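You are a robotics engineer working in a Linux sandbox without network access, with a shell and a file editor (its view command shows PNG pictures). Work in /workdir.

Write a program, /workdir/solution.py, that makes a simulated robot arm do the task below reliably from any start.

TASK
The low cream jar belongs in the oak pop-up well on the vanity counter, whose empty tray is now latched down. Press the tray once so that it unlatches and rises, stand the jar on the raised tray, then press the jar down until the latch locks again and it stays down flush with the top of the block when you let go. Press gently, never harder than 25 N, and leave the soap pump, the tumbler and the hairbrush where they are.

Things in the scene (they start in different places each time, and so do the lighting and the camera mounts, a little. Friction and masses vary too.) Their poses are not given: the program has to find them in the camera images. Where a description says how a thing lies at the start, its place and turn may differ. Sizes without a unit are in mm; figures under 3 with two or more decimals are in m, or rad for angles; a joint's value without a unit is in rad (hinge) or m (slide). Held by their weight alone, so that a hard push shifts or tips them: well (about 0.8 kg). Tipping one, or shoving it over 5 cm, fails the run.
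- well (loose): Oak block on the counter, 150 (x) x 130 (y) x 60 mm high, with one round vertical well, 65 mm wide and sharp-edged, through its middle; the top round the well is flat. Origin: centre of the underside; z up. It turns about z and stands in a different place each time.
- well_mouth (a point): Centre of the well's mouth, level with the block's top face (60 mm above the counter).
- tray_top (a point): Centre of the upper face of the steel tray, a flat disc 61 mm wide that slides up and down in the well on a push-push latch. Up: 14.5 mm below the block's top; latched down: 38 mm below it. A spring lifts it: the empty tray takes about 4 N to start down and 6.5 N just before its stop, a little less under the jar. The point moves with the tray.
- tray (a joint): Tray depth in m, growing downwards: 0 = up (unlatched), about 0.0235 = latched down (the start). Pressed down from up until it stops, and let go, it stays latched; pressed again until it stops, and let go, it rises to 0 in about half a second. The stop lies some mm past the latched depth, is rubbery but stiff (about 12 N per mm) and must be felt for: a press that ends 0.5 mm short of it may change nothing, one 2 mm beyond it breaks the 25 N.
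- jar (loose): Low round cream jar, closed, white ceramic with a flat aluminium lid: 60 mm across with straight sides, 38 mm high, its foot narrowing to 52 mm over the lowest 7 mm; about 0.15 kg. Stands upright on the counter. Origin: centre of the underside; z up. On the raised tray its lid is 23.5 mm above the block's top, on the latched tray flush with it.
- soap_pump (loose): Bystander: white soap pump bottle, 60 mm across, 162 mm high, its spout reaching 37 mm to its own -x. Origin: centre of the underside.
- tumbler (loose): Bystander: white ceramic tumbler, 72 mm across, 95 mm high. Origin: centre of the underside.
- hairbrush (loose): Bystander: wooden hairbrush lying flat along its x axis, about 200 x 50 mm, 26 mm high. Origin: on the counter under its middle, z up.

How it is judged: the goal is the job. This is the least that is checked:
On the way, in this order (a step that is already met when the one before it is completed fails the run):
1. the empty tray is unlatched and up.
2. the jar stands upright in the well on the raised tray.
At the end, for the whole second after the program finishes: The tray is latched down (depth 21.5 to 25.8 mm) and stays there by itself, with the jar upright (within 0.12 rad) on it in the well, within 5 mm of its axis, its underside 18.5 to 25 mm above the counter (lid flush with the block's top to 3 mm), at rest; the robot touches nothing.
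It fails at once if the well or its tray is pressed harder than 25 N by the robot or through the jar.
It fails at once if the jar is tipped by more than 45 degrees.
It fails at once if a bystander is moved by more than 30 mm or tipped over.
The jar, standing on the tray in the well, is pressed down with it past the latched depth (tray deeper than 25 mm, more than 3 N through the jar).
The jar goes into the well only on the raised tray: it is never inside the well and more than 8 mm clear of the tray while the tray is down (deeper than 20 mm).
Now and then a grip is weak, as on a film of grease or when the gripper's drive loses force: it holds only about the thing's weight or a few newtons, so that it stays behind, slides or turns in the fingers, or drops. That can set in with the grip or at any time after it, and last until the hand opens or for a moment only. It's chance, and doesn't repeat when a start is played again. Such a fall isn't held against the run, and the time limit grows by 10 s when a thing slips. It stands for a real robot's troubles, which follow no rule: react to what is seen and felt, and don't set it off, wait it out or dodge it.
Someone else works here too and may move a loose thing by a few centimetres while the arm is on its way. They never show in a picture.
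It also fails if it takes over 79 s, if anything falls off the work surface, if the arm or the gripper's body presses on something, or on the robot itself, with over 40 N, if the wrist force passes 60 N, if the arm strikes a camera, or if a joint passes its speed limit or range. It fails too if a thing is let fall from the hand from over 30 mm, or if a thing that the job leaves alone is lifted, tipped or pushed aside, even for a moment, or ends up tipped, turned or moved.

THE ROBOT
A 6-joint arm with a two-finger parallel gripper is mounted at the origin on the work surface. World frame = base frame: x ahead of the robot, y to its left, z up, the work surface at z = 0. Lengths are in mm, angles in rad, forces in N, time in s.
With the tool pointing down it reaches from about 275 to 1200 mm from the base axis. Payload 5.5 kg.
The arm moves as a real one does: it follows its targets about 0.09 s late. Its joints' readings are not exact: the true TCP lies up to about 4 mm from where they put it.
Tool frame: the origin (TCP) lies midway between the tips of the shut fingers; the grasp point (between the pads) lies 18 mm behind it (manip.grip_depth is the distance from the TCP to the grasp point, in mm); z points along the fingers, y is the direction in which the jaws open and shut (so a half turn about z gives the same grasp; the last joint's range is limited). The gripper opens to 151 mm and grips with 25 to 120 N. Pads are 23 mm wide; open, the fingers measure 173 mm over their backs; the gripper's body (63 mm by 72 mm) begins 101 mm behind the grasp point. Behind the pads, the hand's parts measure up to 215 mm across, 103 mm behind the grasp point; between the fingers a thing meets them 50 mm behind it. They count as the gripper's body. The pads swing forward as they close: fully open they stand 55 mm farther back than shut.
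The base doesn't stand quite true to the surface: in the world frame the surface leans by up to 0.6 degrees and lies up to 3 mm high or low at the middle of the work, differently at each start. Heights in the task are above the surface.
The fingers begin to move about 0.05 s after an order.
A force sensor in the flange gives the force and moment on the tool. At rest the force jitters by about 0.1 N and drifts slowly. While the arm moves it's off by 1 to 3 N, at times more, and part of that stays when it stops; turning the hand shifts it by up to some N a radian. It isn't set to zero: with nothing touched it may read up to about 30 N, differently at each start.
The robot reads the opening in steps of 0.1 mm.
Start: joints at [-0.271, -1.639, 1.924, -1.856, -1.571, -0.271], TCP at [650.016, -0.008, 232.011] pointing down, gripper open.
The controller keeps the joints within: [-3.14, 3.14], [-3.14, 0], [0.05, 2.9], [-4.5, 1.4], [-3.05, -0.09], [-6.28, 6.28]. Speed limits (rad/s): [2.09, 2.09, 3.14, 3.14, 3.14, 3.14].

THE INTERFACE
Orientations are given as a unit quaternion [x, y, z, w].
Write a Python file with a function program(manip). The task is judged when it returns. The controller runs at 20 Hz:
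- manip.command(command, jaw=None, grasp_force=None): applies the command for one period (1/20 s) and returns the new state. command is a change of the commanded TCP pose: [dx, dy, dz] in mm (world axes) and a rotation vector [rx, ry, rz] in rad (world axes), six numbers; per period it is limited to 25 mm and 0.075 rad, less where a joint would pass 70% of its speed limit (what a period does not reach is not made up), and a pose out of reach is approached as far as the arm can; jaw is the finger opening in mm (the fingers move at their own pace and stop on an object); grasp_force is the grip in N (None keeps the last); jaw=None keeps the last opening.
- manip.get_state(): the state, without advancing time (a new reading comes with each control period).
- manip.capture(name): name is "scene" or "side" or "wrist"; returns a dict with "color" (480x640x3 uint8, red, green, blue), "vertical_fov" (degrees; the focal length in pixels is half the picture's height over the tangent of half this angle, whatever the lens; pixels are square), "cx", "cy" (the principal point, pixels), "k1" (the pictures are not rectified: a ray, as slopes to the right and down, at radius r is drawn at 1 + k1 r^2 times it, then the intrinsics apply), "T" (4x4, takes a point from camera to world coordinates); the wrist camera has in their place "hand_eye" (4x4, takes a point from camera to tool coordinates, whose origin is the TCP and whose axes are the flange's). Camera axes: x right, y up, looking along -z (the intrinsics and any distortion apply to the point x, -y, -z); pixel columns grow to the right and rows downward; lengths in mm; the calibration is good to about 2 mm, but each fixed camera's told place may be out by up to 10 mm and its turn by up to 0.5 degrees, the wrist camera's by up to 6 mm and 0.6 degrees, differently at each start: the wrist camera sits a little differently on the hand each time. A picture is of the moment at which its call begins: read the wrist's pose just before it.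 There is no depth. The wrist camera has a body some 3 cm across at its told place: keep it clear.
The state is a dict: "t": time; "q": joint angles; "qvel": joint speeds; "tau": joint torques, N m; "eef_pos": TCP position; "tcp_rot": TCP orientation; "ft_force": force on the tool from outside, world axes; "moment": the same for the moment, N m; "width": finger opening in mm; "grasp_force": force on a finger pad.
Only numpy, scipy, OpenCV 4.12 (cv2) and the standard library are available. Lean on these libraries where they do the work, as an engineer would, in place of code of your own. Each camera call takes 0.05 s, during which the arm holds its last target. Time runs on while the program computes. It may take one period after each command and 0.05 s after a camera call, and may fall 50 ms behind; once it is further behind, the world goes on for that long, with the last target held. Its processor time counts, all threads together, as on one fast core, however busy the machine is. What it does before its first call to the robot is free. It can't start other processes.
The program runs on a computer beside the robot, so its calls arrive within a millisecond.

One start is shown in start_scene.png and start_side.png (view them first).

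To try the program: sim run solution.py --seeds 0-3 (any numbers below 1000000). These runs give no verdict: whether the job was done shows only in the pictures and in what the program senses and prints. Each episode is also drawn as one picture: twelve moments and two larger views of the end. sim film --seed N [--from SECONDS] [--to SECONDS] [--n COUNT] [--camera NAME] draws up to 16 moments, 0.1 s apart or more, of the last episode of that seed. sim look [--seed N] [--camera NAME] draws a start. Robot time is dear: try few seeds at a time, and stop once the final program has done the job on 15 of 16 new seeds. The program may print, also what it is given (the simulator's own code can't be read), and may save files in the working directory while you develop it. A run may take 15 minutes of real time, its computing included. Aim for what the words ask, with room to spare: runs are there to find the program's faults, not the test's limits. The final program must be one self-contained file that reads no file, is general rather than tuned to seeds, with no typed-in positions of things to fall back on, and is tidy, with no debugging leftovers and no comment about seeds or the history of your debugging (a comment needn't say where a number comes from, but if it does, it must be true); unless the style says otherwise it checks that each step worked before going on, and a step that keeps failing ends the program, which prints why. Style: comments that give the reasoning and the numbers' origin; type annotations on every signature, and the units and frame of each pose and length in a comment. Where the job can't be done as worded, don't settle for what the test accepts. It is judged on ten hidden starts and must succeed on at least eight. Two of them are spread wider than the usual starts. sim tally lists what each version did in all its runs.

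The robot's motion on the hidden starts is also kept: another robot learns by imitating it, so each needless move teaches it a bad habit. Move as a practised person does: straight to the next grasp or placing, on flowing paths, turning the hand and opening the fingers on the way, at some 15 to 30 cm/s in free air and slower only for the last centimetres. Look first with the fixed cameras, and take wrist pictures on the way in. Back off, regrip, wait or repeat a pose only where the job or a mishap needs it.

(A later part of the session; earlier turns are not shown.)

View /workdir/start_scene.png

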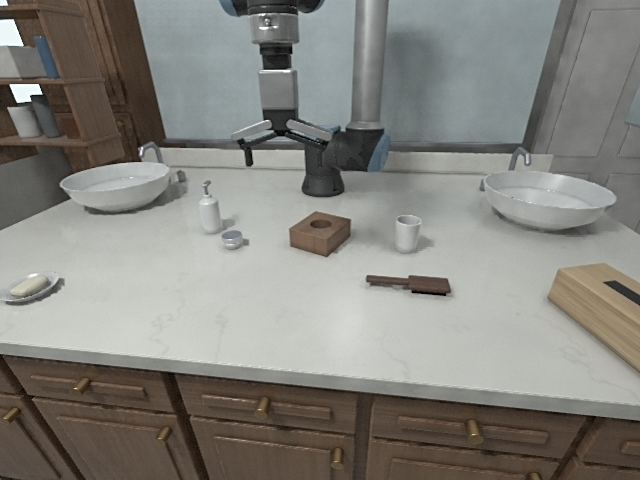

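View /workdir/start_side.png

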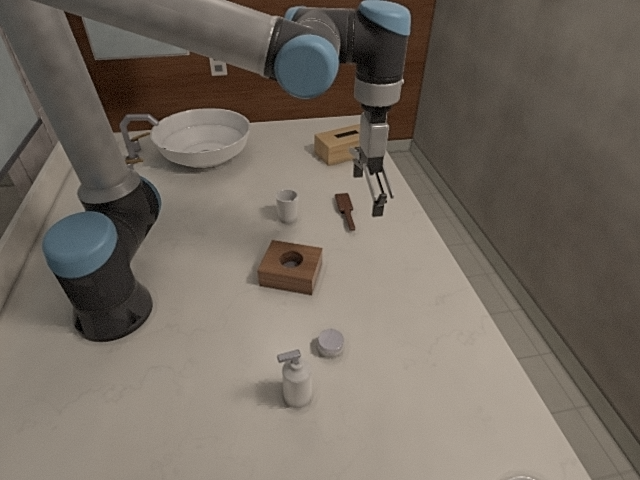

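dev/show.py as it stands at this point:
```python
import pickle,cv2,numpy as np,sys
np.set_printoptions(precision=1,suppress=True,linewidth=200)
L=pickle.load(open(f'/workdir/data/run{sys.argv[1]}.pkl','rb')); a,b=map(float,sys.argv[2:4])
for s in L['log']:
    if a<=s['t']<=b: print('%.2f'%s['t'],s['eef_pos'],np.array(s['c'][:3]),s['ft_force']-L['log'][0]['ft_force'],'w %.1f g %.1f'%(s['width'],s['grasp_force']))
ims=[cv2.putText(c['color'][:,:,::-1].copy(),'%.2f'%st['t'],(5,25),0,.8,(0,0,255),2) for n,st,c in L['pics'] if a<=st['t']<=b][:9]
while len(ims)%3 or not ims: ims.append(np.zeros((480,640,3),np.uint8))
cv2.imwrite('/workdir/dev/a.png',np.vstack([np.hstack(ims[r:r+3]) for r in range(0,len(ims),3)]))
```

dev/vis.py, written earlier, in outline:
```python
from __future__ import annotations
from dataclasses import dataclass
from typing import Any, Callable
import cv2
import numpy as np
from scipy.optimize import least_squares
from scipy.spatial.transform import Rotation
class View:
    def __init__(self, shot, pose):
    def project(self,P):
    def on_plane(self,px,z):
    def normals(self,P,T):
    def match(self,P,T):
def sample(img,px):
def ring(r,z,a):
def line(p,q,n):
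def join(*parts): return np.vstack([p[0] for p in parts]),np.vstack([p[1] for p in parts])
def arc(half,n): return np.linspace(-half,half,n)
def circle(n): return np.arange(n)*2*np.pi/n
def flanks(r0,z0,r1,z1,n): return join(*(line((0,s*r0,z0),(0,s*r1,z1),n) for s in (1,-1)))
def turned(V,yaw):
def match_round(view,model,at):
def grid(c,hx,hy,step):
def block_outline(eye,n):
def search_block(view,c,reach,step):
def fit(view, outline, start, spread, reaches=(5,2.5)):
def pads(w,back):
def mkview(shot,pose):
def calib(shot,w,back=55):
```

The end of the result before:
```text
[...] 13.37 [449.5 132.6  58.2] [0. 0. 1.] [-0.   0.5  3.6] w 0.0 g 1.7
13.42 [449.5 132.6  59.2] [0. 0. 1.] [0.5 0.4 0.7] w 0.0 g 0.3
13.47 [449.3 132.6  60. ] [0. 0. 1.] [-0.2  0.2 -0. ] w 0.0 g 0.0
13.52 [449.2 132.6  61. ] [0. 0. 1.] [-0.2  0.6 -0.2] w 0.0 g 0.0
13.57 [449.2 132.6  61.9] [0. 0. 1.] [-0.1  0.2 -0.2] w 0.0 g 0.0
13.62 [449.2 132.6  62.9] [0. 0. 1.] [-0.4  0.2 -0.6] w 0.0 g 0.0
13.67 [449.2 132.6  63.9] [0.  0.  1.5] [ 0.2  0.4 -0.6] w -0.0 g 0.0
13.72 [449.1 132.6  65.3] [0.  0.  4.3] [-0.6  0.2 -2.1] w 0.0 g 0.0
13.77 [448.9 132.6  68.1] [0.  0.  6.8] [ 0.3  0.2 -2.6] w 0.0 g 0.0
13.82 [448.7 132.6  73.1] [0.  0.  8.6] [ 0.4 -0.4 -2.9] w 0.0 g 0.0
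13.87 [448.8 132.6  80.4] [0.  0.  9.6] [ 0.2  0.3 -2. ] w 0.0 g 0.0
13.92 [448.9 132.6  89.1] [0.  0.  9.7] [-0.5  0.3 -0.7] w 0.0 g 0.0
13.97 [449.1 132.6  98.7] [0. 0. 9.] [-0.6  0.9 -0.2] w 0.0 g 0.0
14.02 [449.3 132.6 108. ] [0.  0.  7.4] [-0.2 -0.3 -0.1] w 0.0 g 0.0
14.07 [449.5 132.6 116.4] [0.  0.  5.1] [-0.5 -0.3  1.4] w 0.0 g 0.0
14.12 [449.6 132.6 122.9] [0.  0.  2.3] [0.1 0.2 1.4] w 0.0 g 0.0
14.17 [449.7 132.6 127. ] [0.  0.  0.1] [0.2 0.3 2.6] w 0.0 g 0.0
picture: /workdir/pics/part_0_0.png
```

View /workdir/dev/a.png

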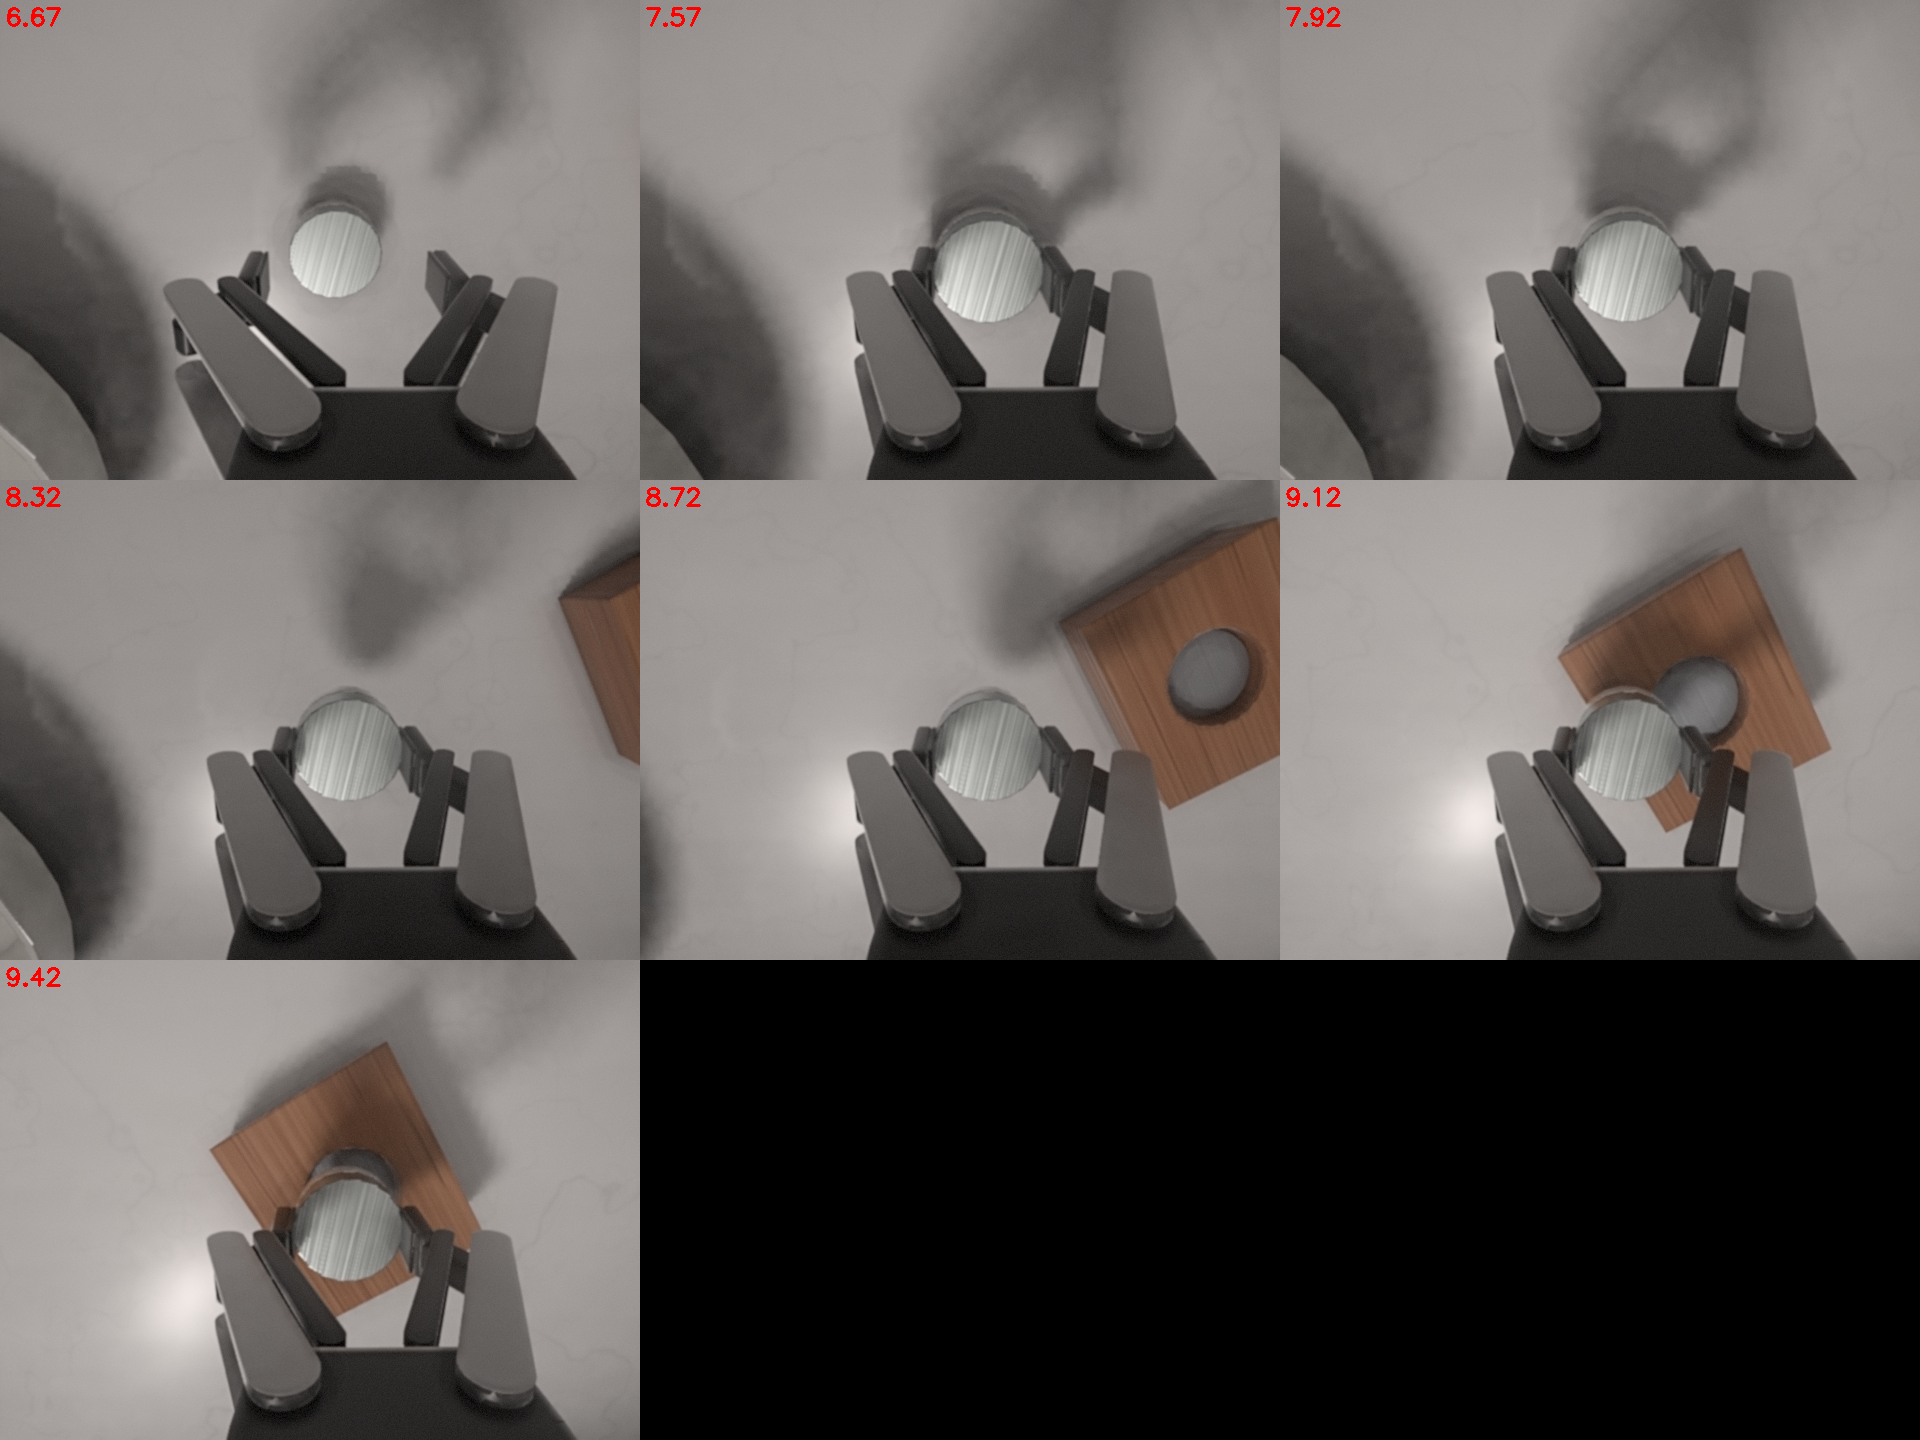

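```bash
cd /workdir; python3 dev/show.py 0 5.3 8 >/dev/null; sim film --seed 0 --from 6.6 --to 7.7 --n 12 --camera wrist
```

View /workdir/dev/a.png

```bash
ls -t /workdir/pics | head -3
```

```text
picture: /workdir/pics/part_1_0.png
```

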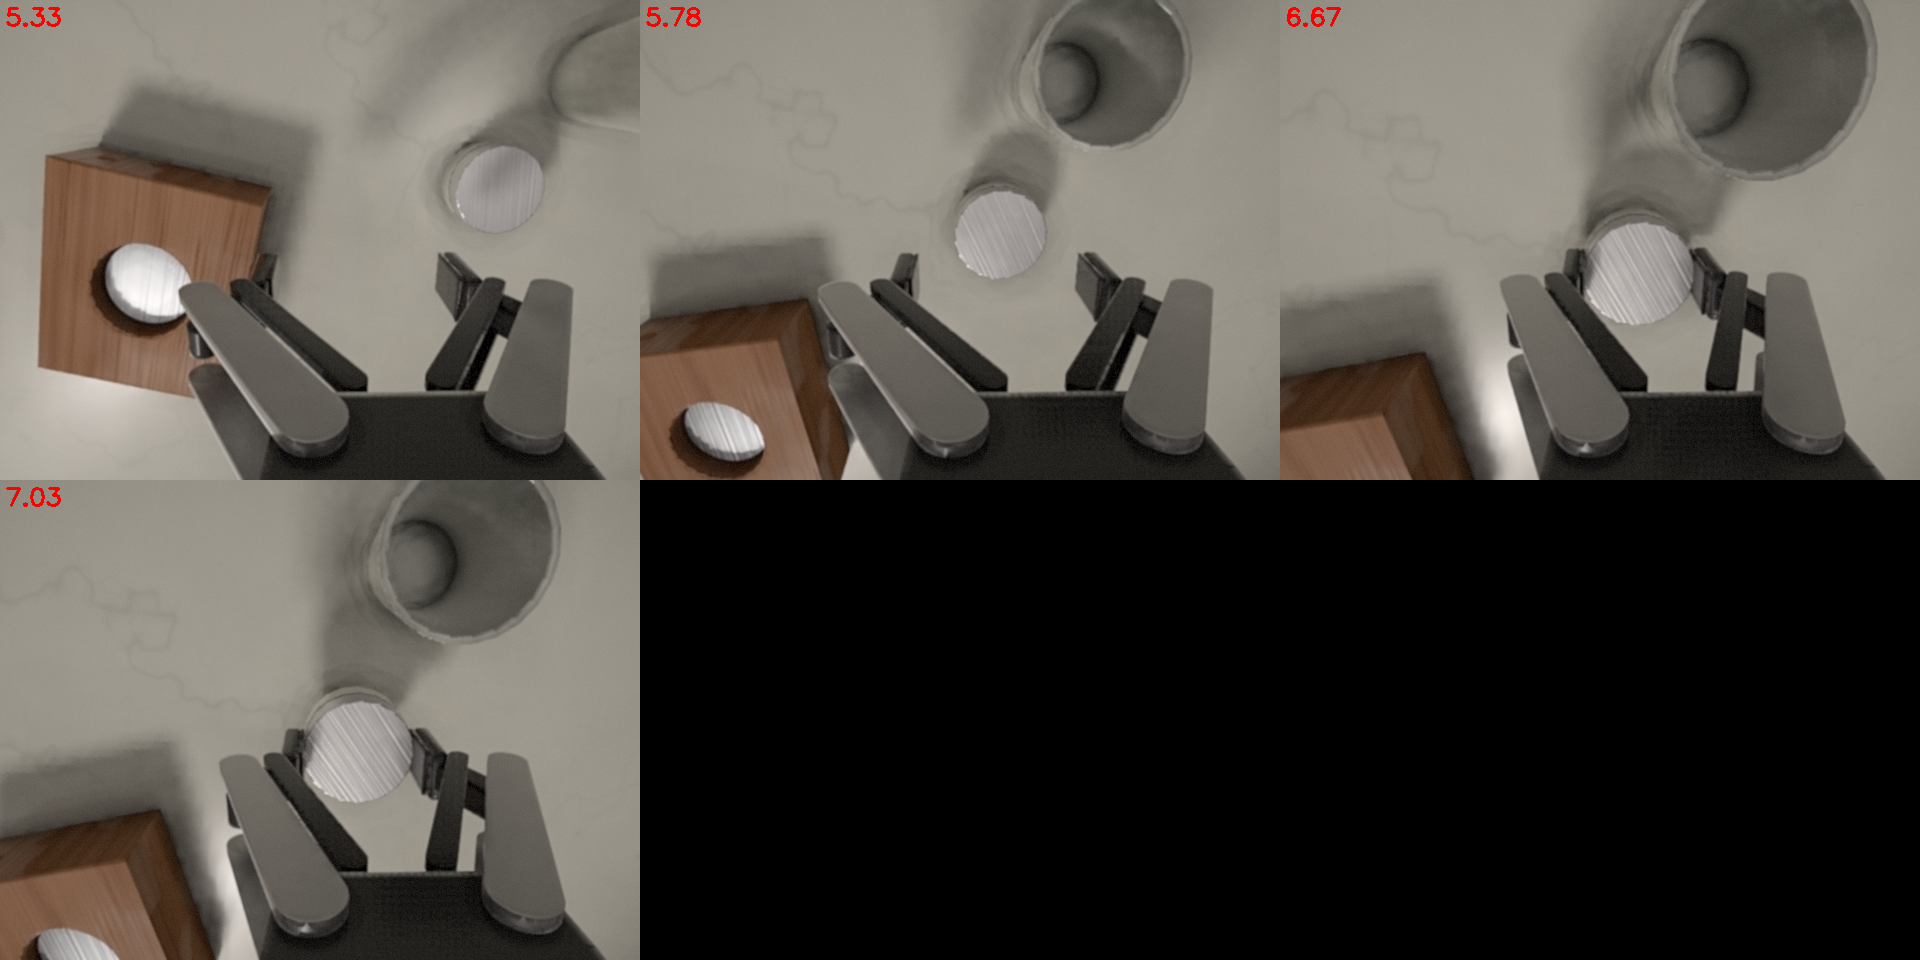

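```text
part_1_0.png
part_0_0.png
film_33_1.png
```

View /workdir/pics/part_1_0.png

View /workdir/pics/part_0_0.png

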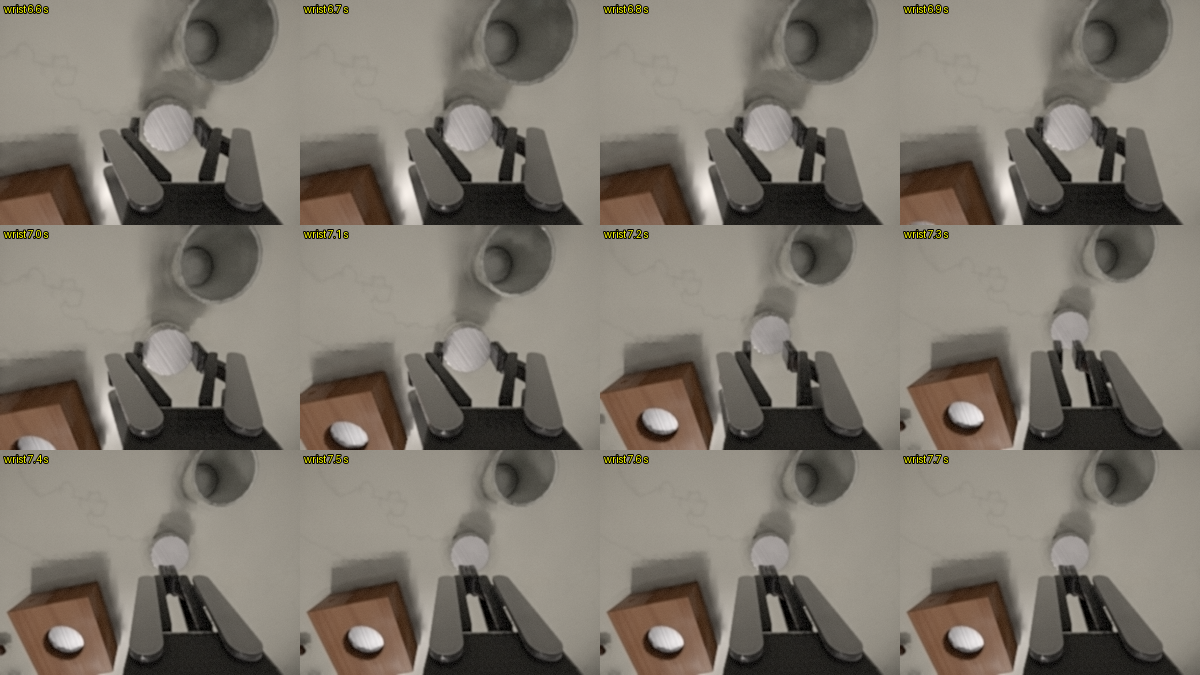

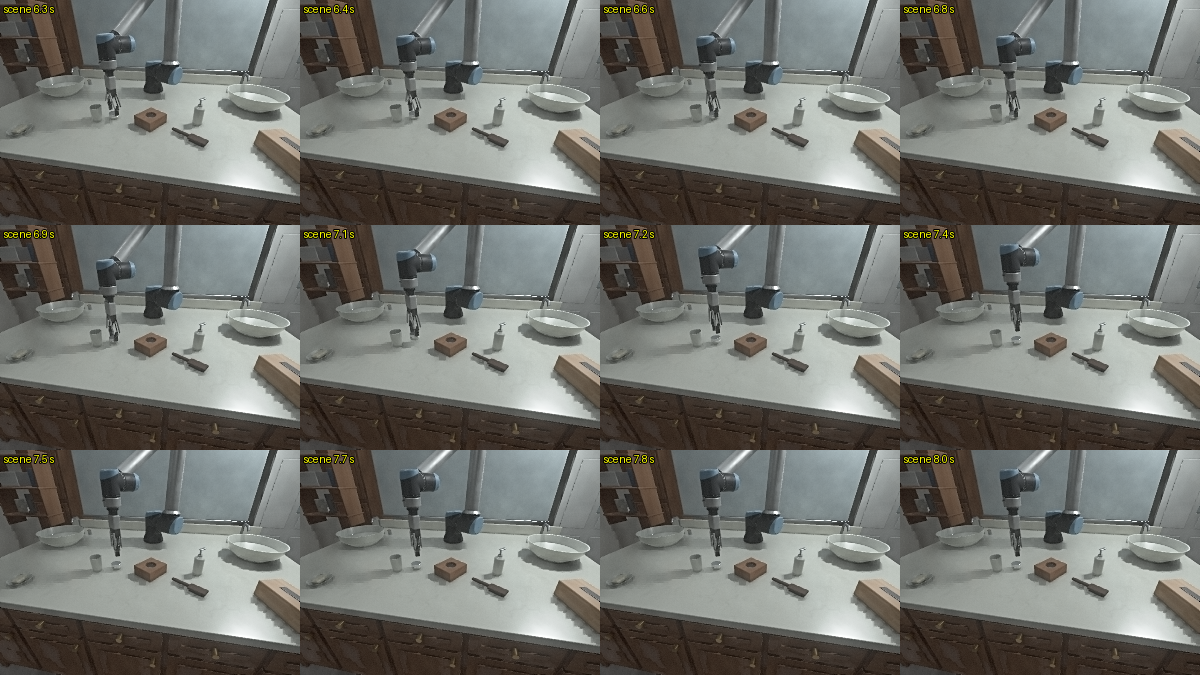

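```bash
cd /workdir; cat > dev/t5.py <<'E'
import sys,pickle; sys.path.insert(0,'dev')
from vis import *
d=pickle.load(open('data/s1.pkl','rb'))
V=[View(d[c],d[c]['T']) for c in('scene','side')]
for name,c0 in (('L',[250,750]),('R',[250,-750])):
  best=[]
  for z in range(60,150,10):
    for a in range(150,240,10):
      for b in range(150,240,10):
        P,T=ring(1,z,circle(40)); P=P*[a,b,1]; T=T*[a,b,0]/200
        G=grid(np.array([*c0,0.]),120,120,8)
        s=sum(v.match(P+G[:,None],T)[0] for v in V); best.append((s.max(),z,a,b,G[s.argmax()]))
  best.sort(key=lambda x:-x[0]); print(name,best[:3])
E
python3 dev/t5.py
```

```text
L [(np.float64(1.546074806337271), 110, 180, 190, array([226., 782.,   0.])), (np.float64(1.4453769354115638), 110, 190, 190, array([218., 782.,   0.])), (np.float64(1.422498549798364), 110, 180, 180, array([226., 782.,   0.]))]
R [(np.float64(0.799392627625486), 90, 190, 190, array([ 178., -830.,    0.])), (np.float64(0.7950226404324459), 110, 180, 180, array([ 242., -774.,    0.])), (np.float64(0.792483162806475), 80, 200, 190, array([ 146., -854.,    0.]))]
```

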